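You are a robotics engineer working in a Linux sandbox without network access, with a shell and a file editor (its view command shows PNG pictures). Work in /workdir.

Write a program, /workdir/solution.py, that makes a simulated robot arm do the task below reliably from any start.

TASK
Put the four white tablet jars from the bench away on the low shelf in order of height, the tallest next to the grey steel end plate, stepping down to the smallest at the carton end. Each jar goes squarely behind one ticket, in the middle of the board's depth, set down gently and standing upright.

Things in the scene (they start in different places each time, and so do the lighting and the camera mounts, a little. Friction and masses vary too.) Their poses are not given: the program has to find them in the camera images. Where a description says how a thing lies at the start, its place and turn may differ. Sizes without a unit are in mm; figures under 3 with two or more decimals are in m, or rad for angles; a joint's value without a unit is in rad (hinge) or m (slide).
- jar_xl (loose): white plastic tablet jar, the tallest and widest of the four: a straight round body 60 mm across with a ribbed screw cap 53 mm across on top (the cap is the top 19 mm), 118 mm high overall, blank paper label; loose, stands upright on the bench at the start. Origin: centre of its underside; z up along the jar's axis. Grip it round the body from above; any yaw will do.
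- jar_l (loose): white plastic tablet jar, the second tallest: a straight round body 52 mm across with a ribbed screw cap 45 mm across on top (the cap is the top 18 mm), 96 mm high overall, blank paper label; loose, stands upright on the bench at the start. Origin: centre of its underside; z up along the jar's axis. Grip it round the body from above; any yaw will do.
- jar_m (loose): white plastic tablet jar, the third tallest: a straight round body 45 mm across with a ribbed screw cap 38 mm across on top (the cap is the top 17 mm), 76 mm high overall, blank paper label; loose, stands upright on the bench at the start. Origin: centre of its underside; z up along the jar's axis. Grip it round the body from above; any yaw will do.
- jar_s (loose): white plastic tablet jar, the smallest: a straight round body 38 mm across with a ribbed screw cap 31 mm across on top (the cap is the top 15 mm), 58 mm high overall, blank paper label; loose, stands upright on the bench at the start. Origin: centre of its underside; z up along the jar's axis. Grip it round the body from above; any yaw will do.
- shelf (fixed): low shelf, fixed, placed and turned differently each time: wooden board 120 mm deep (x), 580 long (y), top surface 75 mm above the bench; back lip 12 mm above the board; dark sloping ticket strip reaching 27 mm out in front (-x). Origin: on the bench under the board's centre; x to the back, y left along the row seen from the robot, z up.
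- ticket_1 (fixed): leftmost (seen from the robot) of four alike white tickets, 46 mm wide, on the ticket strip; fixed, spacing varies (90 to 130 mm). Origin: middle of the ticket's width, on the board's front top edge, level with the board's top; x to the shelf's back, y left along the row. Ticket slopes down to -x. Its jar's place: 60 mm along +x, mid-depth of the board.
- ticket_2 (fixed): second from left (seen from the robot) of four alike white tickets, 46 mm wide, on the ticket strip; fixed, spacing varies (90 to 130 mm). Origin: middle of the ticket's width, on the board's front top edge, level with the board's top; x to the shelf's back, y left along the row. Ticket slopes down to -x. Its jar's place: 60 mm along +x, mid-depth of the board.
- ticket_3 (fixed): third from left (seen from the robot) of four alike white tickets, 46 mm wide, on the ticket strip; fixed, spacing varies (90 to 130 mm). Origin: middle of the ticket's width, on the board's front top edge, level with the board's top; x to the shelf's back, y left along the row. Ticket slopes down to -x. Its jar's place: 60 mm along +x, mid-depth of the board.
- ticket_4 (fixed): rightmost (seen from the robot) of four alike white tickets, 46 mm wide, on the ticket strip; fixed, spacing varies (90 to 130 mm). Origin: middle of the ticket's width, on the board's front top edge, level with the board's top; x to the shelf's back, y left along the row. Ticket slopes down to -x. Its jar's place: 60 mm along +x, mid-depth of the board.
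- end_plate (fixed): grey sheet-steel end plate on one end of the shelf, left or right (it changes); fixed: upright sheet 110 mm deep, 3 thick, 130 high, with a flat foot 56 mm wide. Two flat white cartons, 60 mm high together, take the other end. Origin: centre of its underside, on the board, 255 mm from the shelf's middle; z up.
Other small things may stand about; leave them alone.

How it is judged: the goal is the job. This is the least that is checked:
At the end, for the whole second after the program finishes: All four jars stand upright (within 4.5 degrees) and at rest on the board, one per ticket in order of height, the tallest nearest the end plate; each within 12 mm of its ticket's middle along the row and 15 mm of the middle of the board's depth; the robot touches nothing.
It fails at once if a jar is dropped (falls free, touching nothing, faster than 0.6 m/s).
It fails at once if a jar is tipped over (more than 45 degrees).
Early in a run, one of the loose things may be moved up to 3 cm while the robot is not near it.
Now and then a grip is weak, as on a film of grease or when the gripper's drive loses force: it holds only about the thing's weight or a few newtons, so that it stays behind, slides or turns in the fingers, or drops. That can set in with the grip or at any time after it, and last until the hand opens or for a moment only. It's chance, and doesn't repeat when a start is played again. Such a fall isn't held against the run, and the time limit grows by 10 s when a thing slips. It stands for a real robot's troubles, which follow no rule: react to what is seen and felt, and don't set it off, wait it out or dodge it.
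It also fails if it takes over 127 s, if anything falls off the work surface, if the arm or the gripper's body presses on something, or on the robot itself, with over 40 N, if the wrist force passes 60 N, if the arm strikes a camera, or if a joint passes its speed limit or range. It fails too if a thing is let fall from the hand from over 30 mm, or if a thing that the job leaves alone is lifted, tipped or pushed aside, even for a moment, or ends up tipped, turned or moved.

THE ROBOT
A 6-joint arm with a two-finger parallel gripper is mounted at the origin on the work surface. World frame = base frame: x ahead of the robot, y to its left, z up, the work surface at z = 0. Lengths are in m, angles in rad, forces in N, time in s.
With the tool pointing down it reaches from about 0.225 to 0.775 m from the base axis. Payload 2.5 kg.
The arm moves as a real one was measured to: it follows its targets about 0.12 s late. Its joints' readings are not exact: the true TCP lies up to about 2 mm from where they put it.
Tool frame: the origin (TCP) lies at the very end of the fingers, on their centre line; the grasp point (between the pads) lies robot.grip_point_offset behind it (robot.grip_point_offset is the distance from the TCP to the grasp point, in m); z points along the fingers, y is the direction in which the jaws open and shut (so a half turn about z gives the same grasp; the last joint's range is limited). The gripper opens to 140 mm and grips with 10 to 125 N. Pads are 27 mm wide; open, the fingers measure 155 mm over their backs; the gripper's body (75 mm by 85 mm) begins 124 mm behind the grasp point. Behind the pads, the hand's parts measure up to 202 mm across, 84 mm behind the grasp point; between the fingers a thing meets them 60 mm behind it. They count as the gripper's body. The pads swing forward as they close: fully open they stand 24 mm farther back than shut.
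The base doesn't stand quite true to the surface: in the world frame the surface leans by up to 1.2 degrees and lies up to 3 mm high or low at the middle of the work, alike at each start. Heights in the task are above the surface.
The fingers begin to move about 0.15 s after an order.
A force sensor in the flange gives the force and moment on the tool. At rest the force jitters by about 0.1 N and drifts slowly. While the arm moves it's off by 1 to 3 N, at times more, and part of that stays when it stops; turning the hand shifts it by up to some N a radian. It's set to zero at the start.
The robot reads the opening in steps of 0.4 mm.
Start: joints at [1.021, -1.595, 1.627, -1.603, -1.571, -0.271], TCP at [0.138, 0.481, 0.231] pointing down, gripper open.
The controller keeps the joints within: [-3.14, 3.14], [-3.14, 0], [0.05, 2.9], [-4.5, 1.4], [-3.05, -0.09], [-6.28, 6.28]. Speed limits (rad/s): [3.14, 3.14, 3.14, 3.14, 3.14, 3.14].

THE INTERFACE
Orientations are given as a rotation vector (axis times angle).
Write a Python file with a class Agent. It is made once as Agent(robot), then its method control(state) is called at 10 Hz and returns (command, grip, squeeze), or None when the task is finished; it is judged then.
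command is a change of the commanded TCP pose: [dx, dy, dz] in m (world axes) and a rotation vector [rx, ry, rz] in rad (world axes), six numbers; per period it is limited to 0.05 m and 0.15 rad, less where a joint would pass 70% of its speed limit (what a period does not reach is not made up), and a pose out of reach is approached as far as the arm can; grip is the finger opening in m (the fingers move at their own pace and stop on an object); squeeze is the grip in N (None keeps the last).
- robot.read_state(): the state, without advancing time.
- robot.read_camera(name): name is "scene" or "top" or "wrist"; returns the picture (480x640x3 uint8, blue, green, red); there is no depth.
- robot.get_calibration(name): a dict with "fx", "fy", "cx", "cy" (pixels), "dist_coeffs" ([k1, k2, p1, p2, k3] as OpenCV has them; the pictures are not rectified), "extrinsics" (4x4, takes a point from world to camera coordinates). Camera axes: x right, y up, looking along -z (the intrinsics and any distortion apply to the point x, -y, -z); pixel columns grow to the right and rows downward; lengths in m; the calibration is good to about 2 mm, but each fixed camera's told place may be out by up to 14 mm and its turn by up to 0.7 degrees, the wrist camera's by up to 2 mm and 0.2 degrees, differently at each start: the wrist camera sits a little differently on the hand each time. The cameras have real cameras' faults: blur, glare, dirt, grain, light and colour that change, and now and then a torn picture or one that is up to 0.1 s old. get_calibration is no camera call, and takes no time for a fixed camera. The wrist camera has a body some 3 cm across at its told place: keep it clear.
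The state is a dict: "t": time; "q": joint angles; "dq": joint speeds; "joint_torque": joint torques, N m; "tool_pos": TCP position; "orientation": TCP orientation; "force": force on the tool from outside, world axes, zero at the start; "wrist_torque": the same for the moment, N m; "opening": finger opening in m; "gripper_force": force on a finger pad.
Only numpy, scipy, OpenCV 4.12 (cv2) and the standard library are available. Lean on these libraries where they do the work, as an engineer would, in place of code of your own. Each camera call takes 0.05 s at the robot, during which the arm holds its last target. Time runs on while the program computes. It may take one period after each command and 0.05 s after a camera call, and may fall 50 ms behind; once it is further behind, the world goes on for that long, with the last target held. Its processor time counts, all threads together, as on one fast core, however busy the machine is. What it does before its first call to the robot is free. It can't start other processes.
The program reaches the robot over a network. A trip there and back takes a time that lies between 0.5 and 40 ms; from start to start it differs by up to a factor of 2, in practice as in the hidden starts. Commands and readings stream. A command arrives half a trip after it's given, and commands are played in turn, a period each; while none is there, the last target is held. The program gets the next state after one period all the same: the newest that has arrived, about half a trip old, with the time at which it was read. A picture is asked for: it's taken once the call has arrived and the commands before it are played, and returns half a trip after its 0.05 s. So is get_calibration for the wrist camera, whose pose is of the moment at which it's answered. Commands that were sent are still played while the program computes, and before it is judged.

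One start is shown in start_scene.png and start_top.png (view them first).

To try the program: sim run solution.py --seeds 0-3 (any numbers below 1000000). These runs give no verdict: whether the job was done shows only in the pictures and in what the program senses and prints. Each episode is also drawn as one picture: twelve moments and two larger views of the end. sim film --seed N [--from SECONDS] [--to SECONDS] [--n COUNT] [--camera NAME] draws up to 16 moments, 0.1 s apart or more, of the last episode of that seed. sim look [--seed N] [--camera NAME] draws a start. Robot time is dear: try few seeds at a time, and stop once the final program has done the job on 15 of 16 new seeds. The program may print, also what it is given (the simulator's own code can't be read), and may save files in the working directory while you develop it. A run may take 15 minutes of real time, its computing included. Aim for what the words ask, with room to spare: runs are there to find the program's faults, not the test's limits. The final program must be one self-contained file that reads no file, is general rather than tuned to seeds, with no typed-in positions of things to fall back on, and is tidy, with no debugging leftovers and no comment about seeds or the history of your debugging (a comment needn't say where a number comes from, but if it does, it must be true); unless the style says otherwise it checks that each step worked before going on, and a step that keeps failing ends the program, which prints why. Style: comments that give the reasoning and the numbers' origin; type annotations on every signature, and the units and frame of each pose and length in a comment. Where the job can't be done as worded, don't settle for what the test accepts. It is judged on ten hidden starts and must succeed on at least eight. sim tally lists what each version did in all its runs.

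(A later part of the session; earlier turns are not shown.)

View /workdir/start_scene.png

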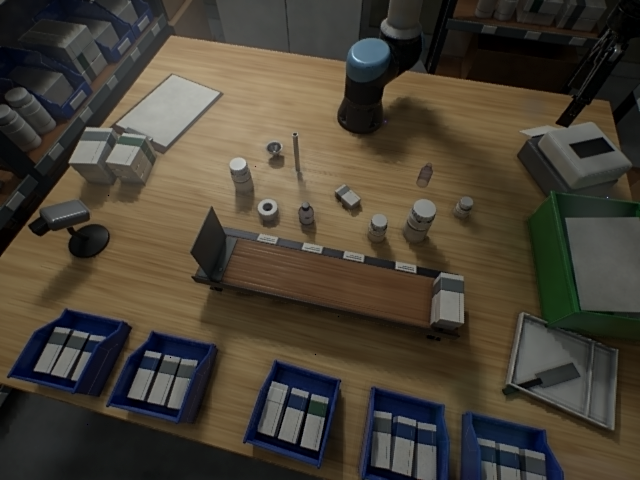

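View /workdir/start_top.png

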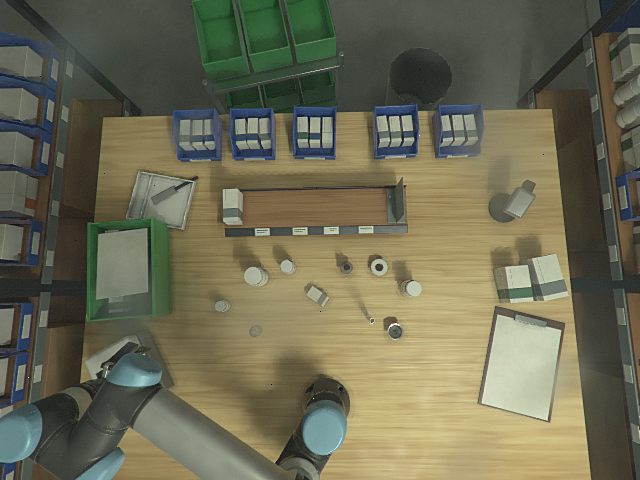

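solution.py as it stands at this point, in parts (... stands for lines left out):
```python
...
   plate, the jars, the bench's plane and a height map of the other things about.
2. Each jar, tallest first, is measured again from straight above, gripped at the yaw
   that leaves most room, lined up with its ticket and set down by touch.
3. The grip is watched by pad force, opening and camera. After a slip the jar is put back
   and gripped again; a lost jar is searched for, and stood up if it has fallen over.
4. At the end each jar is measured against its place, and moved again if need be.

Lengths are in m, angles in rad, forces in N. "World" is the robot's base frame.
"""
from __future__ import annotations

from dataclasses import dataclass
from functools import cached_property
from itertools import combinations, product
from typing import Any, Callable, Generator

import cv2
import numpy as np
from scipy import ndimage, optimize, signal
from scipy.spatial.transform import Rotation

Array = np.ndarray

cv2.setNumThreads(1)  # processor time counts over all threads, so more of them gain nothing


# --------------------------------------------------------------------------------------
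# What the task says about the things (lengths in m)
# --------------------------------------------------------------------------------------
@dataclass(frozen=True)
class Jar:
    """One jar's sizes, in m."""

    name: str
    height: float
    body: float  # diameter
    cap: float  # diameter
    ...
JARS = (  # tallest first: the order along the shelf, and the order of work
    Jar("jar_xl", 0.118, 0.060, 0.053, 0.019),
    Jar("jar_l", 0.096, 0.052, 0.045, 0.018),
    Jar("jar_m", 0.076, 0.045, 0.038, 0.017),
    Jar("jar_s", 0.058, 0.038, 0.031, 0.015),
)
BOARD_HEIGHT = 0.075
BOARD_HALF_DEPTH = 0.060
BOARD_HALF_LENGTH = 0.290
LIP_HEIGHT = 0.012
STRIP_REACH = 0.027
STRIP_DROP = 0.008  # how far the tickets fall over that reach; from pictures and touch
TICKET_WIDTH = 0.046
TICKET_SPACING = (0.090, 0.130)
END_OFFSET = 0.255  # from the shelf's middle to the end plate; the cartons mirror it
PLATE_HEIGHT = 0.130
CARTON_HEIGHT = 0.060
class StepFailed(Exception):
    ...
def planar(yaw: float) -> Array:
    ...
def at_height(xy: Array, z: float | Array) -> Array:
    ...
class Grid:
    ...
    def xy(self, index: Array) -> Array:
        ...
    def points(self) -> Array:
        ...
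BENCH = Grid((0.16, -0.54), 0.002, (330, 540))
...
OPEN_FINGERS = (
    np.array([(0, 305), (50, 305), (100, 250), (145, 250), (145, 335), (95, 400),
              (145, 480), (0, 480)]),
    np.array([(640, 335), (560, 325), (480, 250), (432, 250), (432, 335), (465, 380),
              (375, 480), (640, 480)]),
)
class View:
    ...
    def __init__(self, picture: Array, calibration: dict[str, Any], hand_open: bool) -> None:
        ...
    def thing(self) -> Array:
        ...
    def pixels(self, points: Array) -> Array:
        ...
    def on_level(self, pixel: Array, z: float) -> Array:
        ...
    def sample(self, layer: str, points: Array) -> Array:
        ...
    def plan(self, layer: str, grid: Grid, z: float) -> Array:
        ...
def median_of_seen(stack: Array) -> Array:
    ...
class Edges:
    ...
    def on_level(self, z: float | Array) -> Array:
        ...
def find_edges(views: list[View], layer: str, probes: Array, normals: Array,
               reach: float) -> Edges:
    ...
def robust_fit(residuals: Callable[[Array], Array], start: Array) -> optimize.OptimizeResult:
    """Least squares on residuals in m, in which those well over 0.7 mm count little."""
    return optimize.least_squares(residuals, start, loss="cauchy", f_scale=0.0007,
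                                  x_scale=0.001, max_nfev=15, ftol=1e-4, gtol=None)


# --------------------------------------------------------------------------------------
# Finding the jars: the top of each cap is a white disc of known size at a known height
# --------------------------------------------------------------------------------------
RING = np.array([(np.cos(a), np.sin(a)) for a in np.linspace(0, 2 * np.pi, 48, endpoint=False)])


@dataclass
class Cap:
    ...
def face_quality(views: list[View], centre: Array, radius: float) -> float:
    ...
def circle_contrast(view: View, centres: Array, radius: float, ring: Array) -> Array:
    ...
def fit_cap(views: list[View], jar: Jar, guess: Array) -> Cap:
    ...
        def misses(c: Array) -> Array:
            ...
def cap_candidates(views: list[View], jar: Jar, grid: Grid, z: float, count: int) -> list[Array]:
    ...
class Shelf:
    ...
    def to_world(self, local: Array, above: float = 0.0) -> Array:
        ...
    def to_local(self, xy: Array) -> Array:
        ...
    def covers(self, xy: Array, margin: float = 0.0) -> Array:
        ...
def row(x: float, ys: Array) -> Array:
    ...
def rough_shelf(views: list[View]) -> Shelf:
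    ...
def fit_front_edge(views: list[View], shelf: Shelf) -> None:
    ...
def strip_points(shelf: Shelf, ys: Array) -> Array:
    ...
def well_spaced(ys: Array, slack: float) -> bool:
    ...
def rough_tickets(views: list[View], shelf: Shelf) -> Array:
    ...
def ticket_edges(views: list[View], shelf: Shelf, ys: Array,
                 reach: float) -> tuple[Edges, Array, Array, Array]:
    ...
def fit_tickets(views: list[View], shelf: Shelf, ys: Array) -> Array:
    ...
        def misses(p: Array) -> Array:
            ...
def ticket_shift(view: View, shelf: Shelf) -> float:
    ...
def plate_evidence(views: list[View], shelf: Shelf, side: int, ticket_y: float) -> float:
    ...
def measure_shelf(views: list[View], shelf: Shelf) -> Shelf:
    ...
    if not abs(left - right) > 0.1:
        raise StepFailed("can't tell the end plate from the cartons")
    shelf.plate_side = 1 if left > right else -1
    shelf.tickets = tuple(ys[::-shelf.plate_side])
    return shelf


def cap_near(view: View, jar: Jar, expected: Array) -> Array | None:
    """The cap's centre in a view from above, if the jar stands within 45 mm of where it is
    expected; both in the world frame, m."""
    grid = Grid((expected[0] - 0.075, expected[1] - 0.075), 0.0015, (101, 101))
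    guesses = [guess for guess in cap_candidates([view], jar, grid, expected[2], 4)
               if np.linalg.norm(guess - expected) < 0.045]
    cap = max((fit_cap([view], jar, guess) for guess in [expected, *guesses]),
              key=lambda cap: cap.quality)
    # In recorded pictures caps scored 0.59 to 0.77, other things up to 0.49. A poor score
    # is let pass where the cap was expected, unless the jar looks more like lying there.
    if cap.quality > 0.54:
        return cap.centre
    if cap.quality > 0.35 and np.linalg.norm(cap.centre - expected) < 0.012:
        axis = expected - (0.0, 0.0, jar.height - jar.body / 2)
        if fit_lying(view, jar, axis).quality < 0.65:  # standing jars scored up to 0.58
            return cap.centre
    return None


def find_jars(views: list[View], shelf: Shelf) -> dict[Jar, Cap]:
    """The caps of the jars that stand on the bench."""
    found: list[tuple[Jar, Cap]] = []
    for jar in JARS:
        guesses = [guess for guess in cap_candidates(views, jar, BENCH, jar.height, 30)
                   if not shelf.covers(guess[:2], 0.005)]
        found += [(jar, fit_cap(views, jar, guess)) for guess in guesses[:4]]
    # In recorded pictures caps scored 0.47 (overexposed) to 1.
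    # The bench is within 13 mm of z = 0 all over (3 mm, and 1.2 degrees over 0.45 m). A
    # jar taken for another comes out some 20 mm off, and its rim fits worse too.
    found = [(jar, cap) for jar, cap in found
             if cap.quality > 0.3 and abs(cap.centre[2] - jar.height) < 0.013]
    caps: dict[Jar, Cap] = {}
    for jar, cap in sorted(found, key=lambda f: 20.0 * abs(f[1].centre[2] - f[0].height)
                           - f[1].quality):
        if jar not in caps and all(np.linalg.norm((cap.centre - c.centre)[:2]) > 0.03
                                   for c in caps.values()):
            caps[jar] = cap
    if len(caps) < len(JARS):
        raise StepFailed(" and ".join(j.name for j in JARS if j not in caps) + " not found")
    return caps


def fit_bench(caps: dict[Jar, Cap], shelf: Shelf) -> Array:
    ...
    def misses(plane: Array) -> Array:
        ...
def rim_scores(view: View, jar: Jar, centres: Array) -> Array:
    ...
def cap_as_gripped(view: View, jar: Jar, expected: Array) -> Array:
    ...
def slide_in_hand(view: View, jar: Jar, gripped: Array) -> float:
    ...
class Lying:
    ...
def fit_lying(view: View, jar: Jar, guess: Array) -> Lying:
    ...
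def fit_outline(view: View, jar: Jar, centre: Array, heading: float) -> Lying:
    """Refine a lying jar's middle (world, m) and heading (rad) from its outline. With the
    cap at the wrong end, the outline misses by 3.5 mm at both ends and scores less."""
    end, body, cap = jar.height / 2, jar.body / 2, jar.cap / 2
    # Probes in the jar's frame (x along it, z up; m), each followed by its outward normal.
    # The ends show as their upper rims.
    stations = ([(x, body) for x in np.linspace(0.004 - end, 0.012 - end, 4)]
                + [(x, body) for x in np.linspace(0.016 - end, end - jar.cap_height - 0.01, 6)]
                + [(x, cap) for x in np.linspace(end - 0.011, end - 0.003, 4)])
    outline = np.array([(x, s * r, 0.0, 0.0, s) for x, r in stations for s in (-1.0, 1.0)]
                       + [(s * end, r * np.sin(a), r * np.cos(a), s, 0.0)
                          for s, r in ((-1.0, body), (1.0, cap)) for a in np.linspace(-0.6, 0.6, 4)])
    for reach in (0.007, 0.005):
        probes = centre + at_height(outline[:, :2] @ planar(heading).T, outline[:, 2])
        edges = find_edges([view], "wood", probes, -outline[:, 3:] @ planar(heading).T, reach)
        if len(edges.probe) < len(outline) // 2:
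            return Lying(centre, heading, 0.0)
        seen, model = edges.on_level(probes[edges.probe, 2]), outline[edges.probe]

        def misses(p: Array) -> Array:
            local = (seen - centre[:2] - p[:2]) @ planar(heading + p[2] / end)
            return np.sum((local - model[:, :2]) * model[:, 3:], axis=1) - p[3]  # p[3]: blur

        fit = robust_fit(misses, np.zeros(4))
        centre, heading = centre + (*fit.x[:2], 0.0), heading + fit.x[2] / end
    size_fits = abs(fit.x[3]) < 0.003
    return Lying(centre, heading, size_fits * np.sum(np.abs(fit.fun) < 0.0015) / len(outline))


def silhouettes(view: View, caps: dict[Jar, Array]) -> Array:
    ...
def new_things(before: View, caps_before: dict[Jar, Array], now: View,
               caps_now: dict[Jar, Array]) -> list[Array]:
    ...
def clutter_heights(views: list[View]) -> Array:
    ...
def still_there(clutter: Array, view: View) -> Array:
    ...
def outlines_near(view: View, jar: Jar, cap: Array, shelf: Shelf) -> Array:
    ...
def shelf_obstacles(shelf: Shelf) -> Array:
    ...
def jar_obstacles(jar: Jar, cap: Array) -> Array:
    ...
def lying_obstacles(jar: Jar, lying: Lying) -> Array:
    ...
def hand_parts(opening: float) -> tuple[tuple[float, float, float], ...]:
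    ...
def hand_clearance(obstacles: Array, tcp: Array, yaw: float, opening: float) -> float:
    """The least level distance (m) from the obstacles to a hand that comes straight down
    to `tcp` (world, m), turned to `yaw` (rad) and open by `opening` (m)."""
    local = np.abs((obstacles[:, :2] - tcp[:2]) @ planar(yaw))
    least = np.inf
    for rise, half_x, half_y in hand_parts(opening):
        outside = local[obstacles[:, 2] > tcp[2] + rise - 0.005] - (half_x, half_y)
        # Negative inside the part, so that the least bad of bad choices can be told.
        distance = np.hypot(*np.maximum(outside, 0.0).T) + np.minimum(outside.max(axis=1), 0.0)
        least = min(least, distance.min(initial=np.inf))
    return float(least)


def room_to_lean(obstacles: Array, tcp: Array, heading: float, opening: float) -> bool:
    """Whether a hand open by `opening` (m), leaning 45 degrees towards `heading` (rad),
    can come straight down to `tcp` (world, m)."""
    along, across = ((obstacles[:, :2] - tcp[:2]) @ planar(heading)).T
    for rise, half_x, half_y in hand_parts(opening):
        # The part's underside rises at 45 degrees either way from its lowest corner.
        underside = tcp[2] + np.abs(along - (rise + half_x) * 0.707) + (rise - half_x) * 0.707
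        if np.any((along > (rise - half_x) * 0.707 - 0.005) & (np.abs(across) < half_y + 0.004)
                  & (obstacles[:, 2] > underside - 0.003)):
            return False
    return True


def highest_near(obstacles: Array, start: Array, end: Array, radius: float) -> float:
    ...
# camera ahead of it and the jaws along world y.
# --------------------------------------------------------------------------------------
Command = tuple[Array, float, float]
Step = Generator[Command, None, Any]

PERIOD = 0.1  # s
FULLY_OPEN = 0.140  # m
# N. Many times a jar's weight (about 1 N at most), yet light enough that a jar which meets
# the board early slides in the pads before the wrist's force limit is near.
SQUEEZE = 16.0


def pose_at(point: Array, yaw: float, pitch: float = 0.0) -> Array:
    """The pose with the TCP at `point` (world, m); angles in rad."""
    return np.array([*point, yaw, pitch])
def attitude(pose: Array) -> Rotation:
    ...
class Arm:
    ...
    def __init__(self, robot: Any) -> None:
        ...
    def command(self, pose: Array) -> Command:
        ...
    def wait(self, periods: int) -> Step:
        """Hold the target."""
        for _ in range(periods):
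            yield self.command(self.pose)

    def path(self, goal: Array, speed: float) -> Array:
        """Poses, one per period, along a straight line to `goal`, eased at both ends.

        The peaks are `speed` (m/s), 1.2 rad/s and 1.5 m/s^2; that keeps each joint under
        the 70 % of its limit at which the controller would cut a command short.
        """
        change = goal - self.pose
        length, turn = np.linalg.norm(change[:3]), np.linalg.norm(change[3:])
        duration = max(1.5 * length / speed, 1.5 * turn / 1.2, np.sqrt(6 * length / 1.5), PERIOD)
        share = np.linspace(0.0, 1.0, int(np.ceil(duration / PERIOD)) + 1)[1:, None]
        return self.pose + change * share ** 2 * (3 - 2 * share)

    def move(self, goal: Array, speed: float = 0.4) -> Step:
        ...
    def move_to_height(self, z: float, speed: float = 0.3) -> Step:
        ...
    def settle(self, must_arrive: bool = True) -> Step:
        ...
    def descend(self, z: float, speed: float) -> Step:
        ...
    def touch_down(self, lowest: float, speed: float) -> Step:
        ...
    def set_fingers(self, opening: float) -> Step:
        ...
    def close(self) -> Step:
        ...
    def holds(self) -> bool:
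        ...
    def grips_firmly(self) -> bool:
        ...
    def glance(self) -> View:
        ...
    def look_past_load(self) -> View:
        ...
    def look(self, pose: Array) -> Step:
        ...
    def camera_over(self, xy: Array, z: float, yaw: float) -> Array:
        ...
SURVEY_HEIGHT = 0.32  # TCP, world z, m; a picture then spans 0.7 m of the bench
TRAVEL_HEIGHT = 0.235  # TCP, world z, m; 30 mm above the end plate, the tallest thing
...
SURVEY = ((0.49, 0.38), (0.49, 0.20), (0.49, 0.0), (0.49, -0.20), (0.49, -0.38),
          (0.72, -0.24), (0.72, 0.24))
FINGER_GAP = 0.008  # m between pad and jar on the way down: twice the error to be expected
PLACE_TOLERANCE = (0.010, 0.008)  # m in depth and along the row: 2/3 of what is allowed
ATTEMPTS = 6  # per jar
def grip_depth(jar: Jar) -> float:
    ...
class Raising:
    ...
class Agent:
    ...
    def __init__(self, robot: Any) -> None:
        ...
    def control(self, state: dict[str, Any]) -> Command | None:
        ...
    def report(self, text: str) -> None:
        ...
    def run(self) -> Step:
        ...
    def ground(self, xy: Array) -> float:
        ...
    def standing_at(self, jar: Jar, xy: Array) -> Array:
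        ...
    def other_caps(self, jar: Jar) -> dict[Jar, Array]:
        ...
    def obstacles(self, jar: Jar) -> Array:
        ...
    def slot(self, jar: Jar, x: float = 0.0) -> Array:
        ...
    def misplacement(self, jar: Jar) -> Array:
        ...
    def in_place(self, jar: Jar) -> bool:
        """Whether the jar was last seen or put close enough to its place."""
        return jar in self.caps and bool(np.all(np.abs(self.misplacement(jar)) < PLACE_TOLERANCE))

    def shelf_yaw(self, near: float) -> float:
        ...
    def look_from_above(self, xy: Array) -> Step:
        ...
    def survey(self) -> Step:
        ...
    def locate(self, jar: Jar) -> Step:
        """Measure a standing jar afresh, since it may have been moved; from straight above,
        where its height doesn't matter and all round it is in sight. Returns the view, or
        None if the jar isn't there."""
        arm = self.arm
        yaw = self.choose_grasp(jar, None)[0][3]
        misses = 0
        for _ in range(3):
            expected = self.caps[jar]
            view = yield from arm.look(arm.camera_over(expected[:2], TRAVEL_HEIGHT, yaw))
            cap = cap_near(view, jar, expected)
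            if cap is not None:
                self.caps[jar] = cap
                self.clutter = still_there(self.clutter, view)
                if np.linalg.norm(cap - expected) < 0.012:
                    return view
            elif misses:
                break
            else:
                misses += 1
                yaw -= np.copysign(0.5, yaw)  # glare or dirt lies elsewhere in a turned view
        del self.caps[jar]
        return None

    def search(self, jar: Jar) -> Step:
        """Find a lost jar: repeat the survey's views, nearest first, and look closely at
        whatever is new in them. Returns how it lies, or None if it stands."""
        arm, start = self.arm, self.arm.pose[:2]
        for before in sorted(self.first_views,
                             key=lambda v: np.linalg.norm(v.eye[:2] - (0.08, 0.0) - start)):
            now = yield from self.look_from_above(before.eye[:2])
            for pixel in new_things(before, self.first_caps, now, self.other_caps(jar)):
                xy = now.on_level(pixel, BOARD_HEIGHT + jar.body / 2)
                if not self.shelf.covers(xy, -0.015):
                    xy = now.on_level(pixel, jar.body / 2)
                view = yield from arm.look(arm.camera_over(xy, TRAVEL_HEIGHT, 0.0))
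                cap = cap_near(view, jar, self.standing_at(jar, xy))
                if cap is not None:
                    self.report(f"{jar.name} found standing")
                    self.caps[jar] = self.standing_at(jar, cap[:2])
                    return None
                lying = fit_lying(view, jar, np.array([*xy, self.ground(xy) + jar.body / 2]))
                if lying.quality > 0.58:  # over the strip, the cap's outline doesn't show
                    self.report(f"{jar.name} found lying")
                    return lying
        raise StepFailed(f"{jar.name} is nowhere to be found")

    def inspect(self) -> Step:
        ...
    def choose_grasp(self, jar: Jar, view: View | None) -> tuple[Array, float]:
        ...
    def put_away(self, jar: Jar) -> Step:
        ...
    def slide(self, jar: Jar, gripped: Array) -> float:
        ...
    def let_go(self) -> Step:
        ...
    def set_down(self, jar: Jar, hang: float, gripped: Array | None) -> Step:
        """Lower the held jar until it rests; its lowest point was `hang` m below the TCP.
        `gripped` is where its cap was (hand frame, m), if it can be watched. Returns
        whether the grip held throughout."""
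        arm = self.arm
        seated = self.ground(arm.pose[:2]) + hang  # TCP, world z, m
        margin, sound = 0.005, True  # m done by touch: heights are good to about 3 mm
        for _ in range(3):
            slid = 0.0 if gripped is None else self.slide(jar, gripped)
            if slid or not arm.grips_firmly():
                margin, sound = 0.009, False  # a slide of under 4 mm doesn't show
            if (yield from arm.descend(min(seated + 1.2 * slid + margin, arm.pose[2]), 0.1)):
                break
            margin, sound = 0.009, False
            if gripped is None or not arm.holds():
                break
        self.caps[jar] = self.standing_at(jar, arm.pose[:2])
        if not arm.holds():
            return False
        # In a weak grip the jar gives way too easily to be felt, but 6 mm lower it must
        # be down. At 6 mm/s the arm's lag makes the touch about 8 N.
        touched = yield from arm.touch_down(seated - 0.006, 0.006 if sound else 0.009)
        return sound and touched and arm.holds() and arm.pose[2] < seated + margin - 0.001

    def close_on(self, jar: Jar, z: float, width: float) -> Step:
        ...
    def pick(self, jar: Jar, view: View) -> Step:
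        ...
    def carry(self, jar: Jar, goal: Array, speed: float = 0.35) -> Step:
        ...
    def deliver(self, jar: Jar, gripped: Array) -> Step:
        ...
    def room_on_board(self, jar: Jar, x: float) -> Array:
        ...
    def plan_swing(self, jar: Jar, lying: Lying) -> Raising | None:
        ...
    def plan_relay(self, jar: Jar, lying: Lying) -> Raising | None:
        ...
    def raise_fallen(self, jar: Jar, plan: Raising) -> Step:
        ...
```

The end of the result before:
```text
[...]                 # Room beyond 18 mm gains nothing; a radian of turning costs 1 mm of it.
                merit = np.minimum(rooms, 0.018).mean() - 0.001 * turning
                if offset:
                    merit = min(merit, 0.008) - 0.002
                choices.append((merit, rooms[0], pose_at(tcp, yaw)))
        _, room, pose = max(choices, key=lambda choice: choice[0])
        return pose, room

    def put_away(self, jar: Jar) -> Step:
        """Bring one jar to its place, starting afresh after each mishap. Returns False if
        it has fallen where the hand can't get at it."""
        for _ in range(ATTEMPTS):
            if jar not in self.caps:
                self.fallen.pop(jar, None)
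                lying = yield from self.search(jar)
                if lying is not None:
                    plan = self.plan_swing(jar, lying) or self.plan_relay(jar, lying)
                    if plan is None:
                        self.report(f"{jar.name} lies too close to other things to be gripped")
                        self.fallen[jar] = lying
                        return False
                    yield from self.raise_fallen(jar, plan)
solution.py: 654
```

```bash
cd /workdir; python3 - <<'E'
s=open('solution.py').read()
def rep(a,b):
    global s
    assert s.count(a)==1,(a,s.count(a)); s=s.replace(a,b)
rep('''# N. Many times a jar's weight (about 1 N at most), yet light enough that a jar which meets
# the board early slides in the pads before the wrist's force limit is near.''','''# N. Ample for a small plastic jar, yet light enough that one which meets the board early
# should slide in the pads before the wrist's force limit is reached.''')
rep('''    # In recorded pictures caps scored 0.47 (overexposed) to 1.
    # The bench is within 13 mm of z = 0 all over (3 mm, and 1.2 degrees over 0.45 m). A
    # jar taken for another comes out some 20 mm off, and its rim fits worse too.''','''    # In recorded pictures caps scored 0.4 to 1. The bench is within 13 mm of z = 0 all over
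    # (3 mm, and 1.2 degrees over 0.45 m); a jar taken for another comes out some 20 mm off,
    # and its rim fits worse too. So the best by both measures are taken first.''')
rep('''1.5 m/s^2; that keeps each joint under
        the 70 % of its limit at which the controller would cut a command short.''','''1.5 m/s^2, chosen to keep the joints
        under the 70 % of their limit at which the controller would cut a command short.''')
rep('''def cap_near(''','''# --------------------------------------------------------------------------------------
# Finding the jars: standing, in the hand, or fallen
# --------------------------------------------------------------------------------------
def cap_near(''')
rep("# Finding the jars: the top of each cap is","# Fitting caps: the top of each is")
rep('''    for rise, half_x, half_y in hand_parts(opening):
        # The part's underside rises at 45 degrees either way from its lowest corner.
        underside = tcp[2] + np.abs(along - (rise + half_x) * 0.707) + (rise - half_x) * 0.707
        if np.any((along > (rise - half_x) * 0.707 - 0.005) & (np.abs(across) < half_y + 0.004)
''','''    for rise, half_x, half_y in hand_parts(opening):
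        # The part's underside rises at 45 degrees either way from its lowest corner, which
        # lies `far` out from the TCP and `near` above it; the part begins `near` out.
        near, far = np.sqrt(0.5) * (rise - half_x), np.sqrt(0.5) * (rise + half_x)
        underside = tcp[2] + near + np.abs(along - far)
        if np.any((along > near - 0.005) & (np.abs(across) < half_y + 0.004)
''')
rep('''    outline = np.array([(x, s * r, 0.0, 0.0, s) for x, r in stations for s in (-1.0, 1.0)]
                       + [(s * end, r * np.sin(a), r * np.cos(a), s, 0.0)
                          for s, r in ((-1.0, body), (1.0, cap)) for a in np.linspace(-0.6, 0.6, 4)])''','''    sides = [(x, s * r, 0.0, 0.0, s) for x, r in stations for s in (-1.0, 1.0)]
    ends = [(s * end, r * np.sin(a), r * np.cos(a), s, 0.0)
            for s, r in ((-1.0, body), (1.0, cap)) for a in np.linspace(-0.6, 0.6, 4)]
    outline = np.array(sides + ends)''')
rep('''                self.clutter = still_there(self.clutter, view)
''','''                # If the jar was moved during the survey, it left traces in the height map.
                own = np.linalg.norm(self.clutter[:, :2] - cap[:2], axis=1) < jar.body / 2 + 0.004
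                self.clutter = still_there(self.clutter[~own], view)
''')
rep('''        """Measure a standing jar afresh, since it may have been moved; from straight above,''','''        """Measure a standing jar afresh, since it may have been moved; from straight above,''')
rep('''        for before in sorted(self.first_views,
                             key=lambda v: np.linalg.norm(v.eye[:2] - (0.08, 0.0) - start)):''','''        for before in sorted(self.first_views,
                             key=lambda v: np.linalg.norm(v.eye[:2] - arm.eye[:2] - start)):''')
rep('''        """Whether the jar was last seen or put close enough to its place."""
        return jar in self.caps and bool(np.all(np.abs(self.misplacement(jar)) < PLACE_TOLERANCE))''','''        """Whether a standing jar was last seen close enough to its place."""
        return bool(np.all(np.abs(self.misplacement(jar)) < PLACE_TOLERANCE))''')
rep('''        whether the grip held throughout."""''','''        whether the grip held throughout and the touch came where it was expected."""''')
rep('''Lengths are in m, angles in rad, forces in N. "World" is the robot's base frame.
"""
''','''Lengths are in m, angles in rad, forces in N. "World" is the robot's base frame.
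"""

''')
open('solution.py','w').write(s)
E
grep -n "DEBUG\|seed\|print(" solution.py; awk 'length>100' solution.py; python3 -c "import solution"; sim run solution.py --seeds 100-107
```

```text
1043:        print(f"{self.arm.state['t']:5.1f} s  {text}")
seed 100: ran (74.93 s, 0.78 s of it while the program computed)
  peaks (forces smoothed over 0.04 s; joint_speed as a share of its limit): {'wrist_N': 9.47, 'joint_speed': 0.38}
  printed:
     14.0 s  found the jars and the shelf, its end plate on the left
     26.1 s  jar_xl set down
     41.0 s  jar_l set down
     55.7 s  jar_m set down
     69.7 s  jar_s set down
     71.9 s  jar_m stands -0.3 mm along the row and -1.9 mm in depth from its place
     71.9 s  jar_s stands +0.1 mm along the row and -1.5 mm in depth from its place
     73.4 s  jar_xl stands +3.9 mm along the row and -2.7 mm in depth from its place
     73.4 s  jar_l stands +0.5 mm along the row and -1.9 mm in depth from its place
     73.4 s  done
seed 101: ran (73.64 s, 0.73 s of it while the program computed)
  peaks (forces smoothed over 0.04 s; joint_speed as a share of its limit): {'wrist_N': 6.77, 'joint_speed': 0.61}
  printed:
     13.4 s  found the jars and the shelf, its end plate on the right
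     25.3 s  jar_xl set down
     37.2 s  jar_l set down
     53.1 s  jar_m set down
     68.3 s  jar_s set down
     70.7 s  jar_m stands +0.9 mm along the row and -1.5 mm in depth from its place
     70.7 s  jar_s stands +0.8 mm along the row and -2.3 mm in depth from its place
     72.1 s  jar_xl stands -0.3 mm along the row and -1.4 mm in depth from its place
     72.1 s  jar_l stands -0.2 mm along the row and -2.3 mm in depth from its place
     72.1 s  done
seed 102: ran (79.33 s, 0.65 s of it while the program computed)
  peaks (forces smoothed over 0.04 s; joint_speed as a share of its limit): {'wrist_N': 9.94, 'joint_speed': 0.51}
  printed:
     14.4 s  found the jars and the shelf, its end plate on the left
     28.1 s  jar_xl set down
     41.6 s  jar_l set down
     56.0 s  jar_m set down
     73.9 s  jar_s set down
     76.3 s  jar_m stands +0.5 mm along the row and +0.3 mm in depth from its place
     76.3 s  jar_s stands +0.3 mm along the row and +0.5 mm in depth from its place
     77.8 s  jar_xl stands +0.9 mm along the row and -0.1 mm in depth from its place
     77.8 s  jar_l stands -0.4 mm along the row and +0.6 mm in depth from its place
     77.8 s  done
seed 103: ran (71.53 s, 0.62 s of it while the program computed)
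  peaks (forces smoothed over 0.04 s; joint_speed as a share of its limit): {'wrist_N': 8.09, 'joint_speed': 0.41}
  printed:
     14.0 s  found the jars and the shelf, its end plate on the left
     27.7 s  jar_xl set down
     40.0 s  jar_l set down
     52.8 s  jar_m set down
     66.2 s  jar_s set down
     68.6 s  jar_m stands -0.1 mm along the row and -1.9 mm in depth from its place
     68.6 s  jar_s stands +2.4 mm along the row and -1.8 mm in depth from its place
     70.1 s  jar_xl stands -1.3 mm along the row and -2.7 mm in depth from its place
     70.1 s  jar_l stands +0.8 mm along the row and -1.7 mm in depth from its place
     70.1 s  done
seed 104: ran (70.28 s, 0.84 s of it while the program computed)
  peaks (forces smoothed over 0.04 s; joint_speed as a share of its limit): {'wrist_N': 9.52, 'joint_speed': 0.58}
  printed:
     14.0 s  found the jars and the shelf, its end plate on the right
     28.2 s  jar_xl set down
     39.8 s  jar_l set down
     52.8 s  jar_m set down
     65.1 s  jar_s set down
     67.3 s  jar_m stands +0.8 mm along the row and -1.0 mm in depth from its place
     67.3 s  jar_s stands +4.2 mm along the row and -1.8 mm in depth from its place
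     68.8 s  jar_xl stands -2.2 mm along the row and -1.6 mm in depth from its place
     68.8 s  jar_l stands -0.9 mm along the row and -1.8 mm in depth from its place
     68.8 s  done
seed 105: ran (78.83 s, 0.99 s of it while the program computed)
  peaks (forces smoothed over 0.04 s; joint_speed as a share of its limit): {'wrist_N': 9.6, 'joint_speed': 0.61}
  printed:
     14.3 s  found the jars and the shelf, its end plate on the left
     28.0 s  jar_xl set down
     42.2 s  jar_l set down
     47.9 s  weak grip on jar_m (5 N, slid 0 mm): gripping again
     56.8 s  jar_m set down
     73.4 s  jar_s set down
     75.7 s  jar_m stands -0.1 mm along the row and -0.5 mm in depth from its place
     75.7 s  jar_s stands -2.1 mm along the row and +0.5 mm in depth from its place
     77.3 s  jar_xl stands -1.4 mm along the row and -0.7 mm in depth from its place
     77.3 s  jar_l stands -0.2 mm along the row and +0.1 mm in depth from its place
     77.3 s  done
seed 106: ran (77.69 s, 0.8 s of it while the program computed)
  peaks (forces smoothed over 0.04 s; joint_speed as a share of its limit): {'wrist_N': 6.89, 'joint_speed': 0.49}
  printed:
     14.1 s  found the jars and the shelf, its end plate on the left
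     28.4 s  jar_xl set down
     43.1 s  jar_l set down
     56.8 s  jar_m set down
     70.2 s  jar_s was set down from a doubtful grip: checking it
     74.7 s  jar_m stands -0.2 mm along the row and -0.2 mm in depth from its place
     74.7 s  jar_s stands -0.3 mm along the row and -0.0 mm in depth from its place
     76.2 s  jar_xl stands -1.4 mm along the row and -1.3 mm in depth from its place
     76.2 s  jar_l stands -1.3 mm along the row and -0.4 mm in depth from its place
     76.2 s  done
seed 107: ran (73.95 s, 0.75 s of it while the program computed)
  peaks (forces smoothed over 0.04 s; joint_speed as a share of its limit): {'wrist_N': 7.2, 'joint_speed': 0.47}
  printed:
     14.0 s  found the jars and the shelf, its end plate on the left
     30.4 s  jar_xl set down
     42.9 s  jar_l set down
     54.9 s  jar_m set down
     68.6 s  jar_s set down
     71.0 s  jar_m stands +1.4 mm along the row and -0.3 mm in depth from its place
     71.0 s  jar_s stands -1.1 mm along the row and +0.6 mm in depth from its place
     72.5 s  jar_xl stands +0.6 mm along the row and -0.5 mm in depth from its place
     72.5 s  jar_l stands +0.5 mm along the row and +0.4 mm in depth from its place
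     72.5 s  done
seed 100 drawn, picture: /workdir/pics/film_45_100.png
seed 101 drawn, picture: /workdir/pics/film_45_101.png
seed 102 drawn, picture: /workdir/pics/film_45_102.png
seed 103 drawn, picture: /workdir/pics/film_45_103.png
seed 104 drawn, picture: /workdir/pics/film_45_104.png
seed 105 drawn, picture: /workdir/pics/film_45_105.png
seed 106 drawn, picture: /workdir/pics/film_45_106.png
seed 107 drawn, picture: /workdir/pics/film_45_107.png
8 run
```

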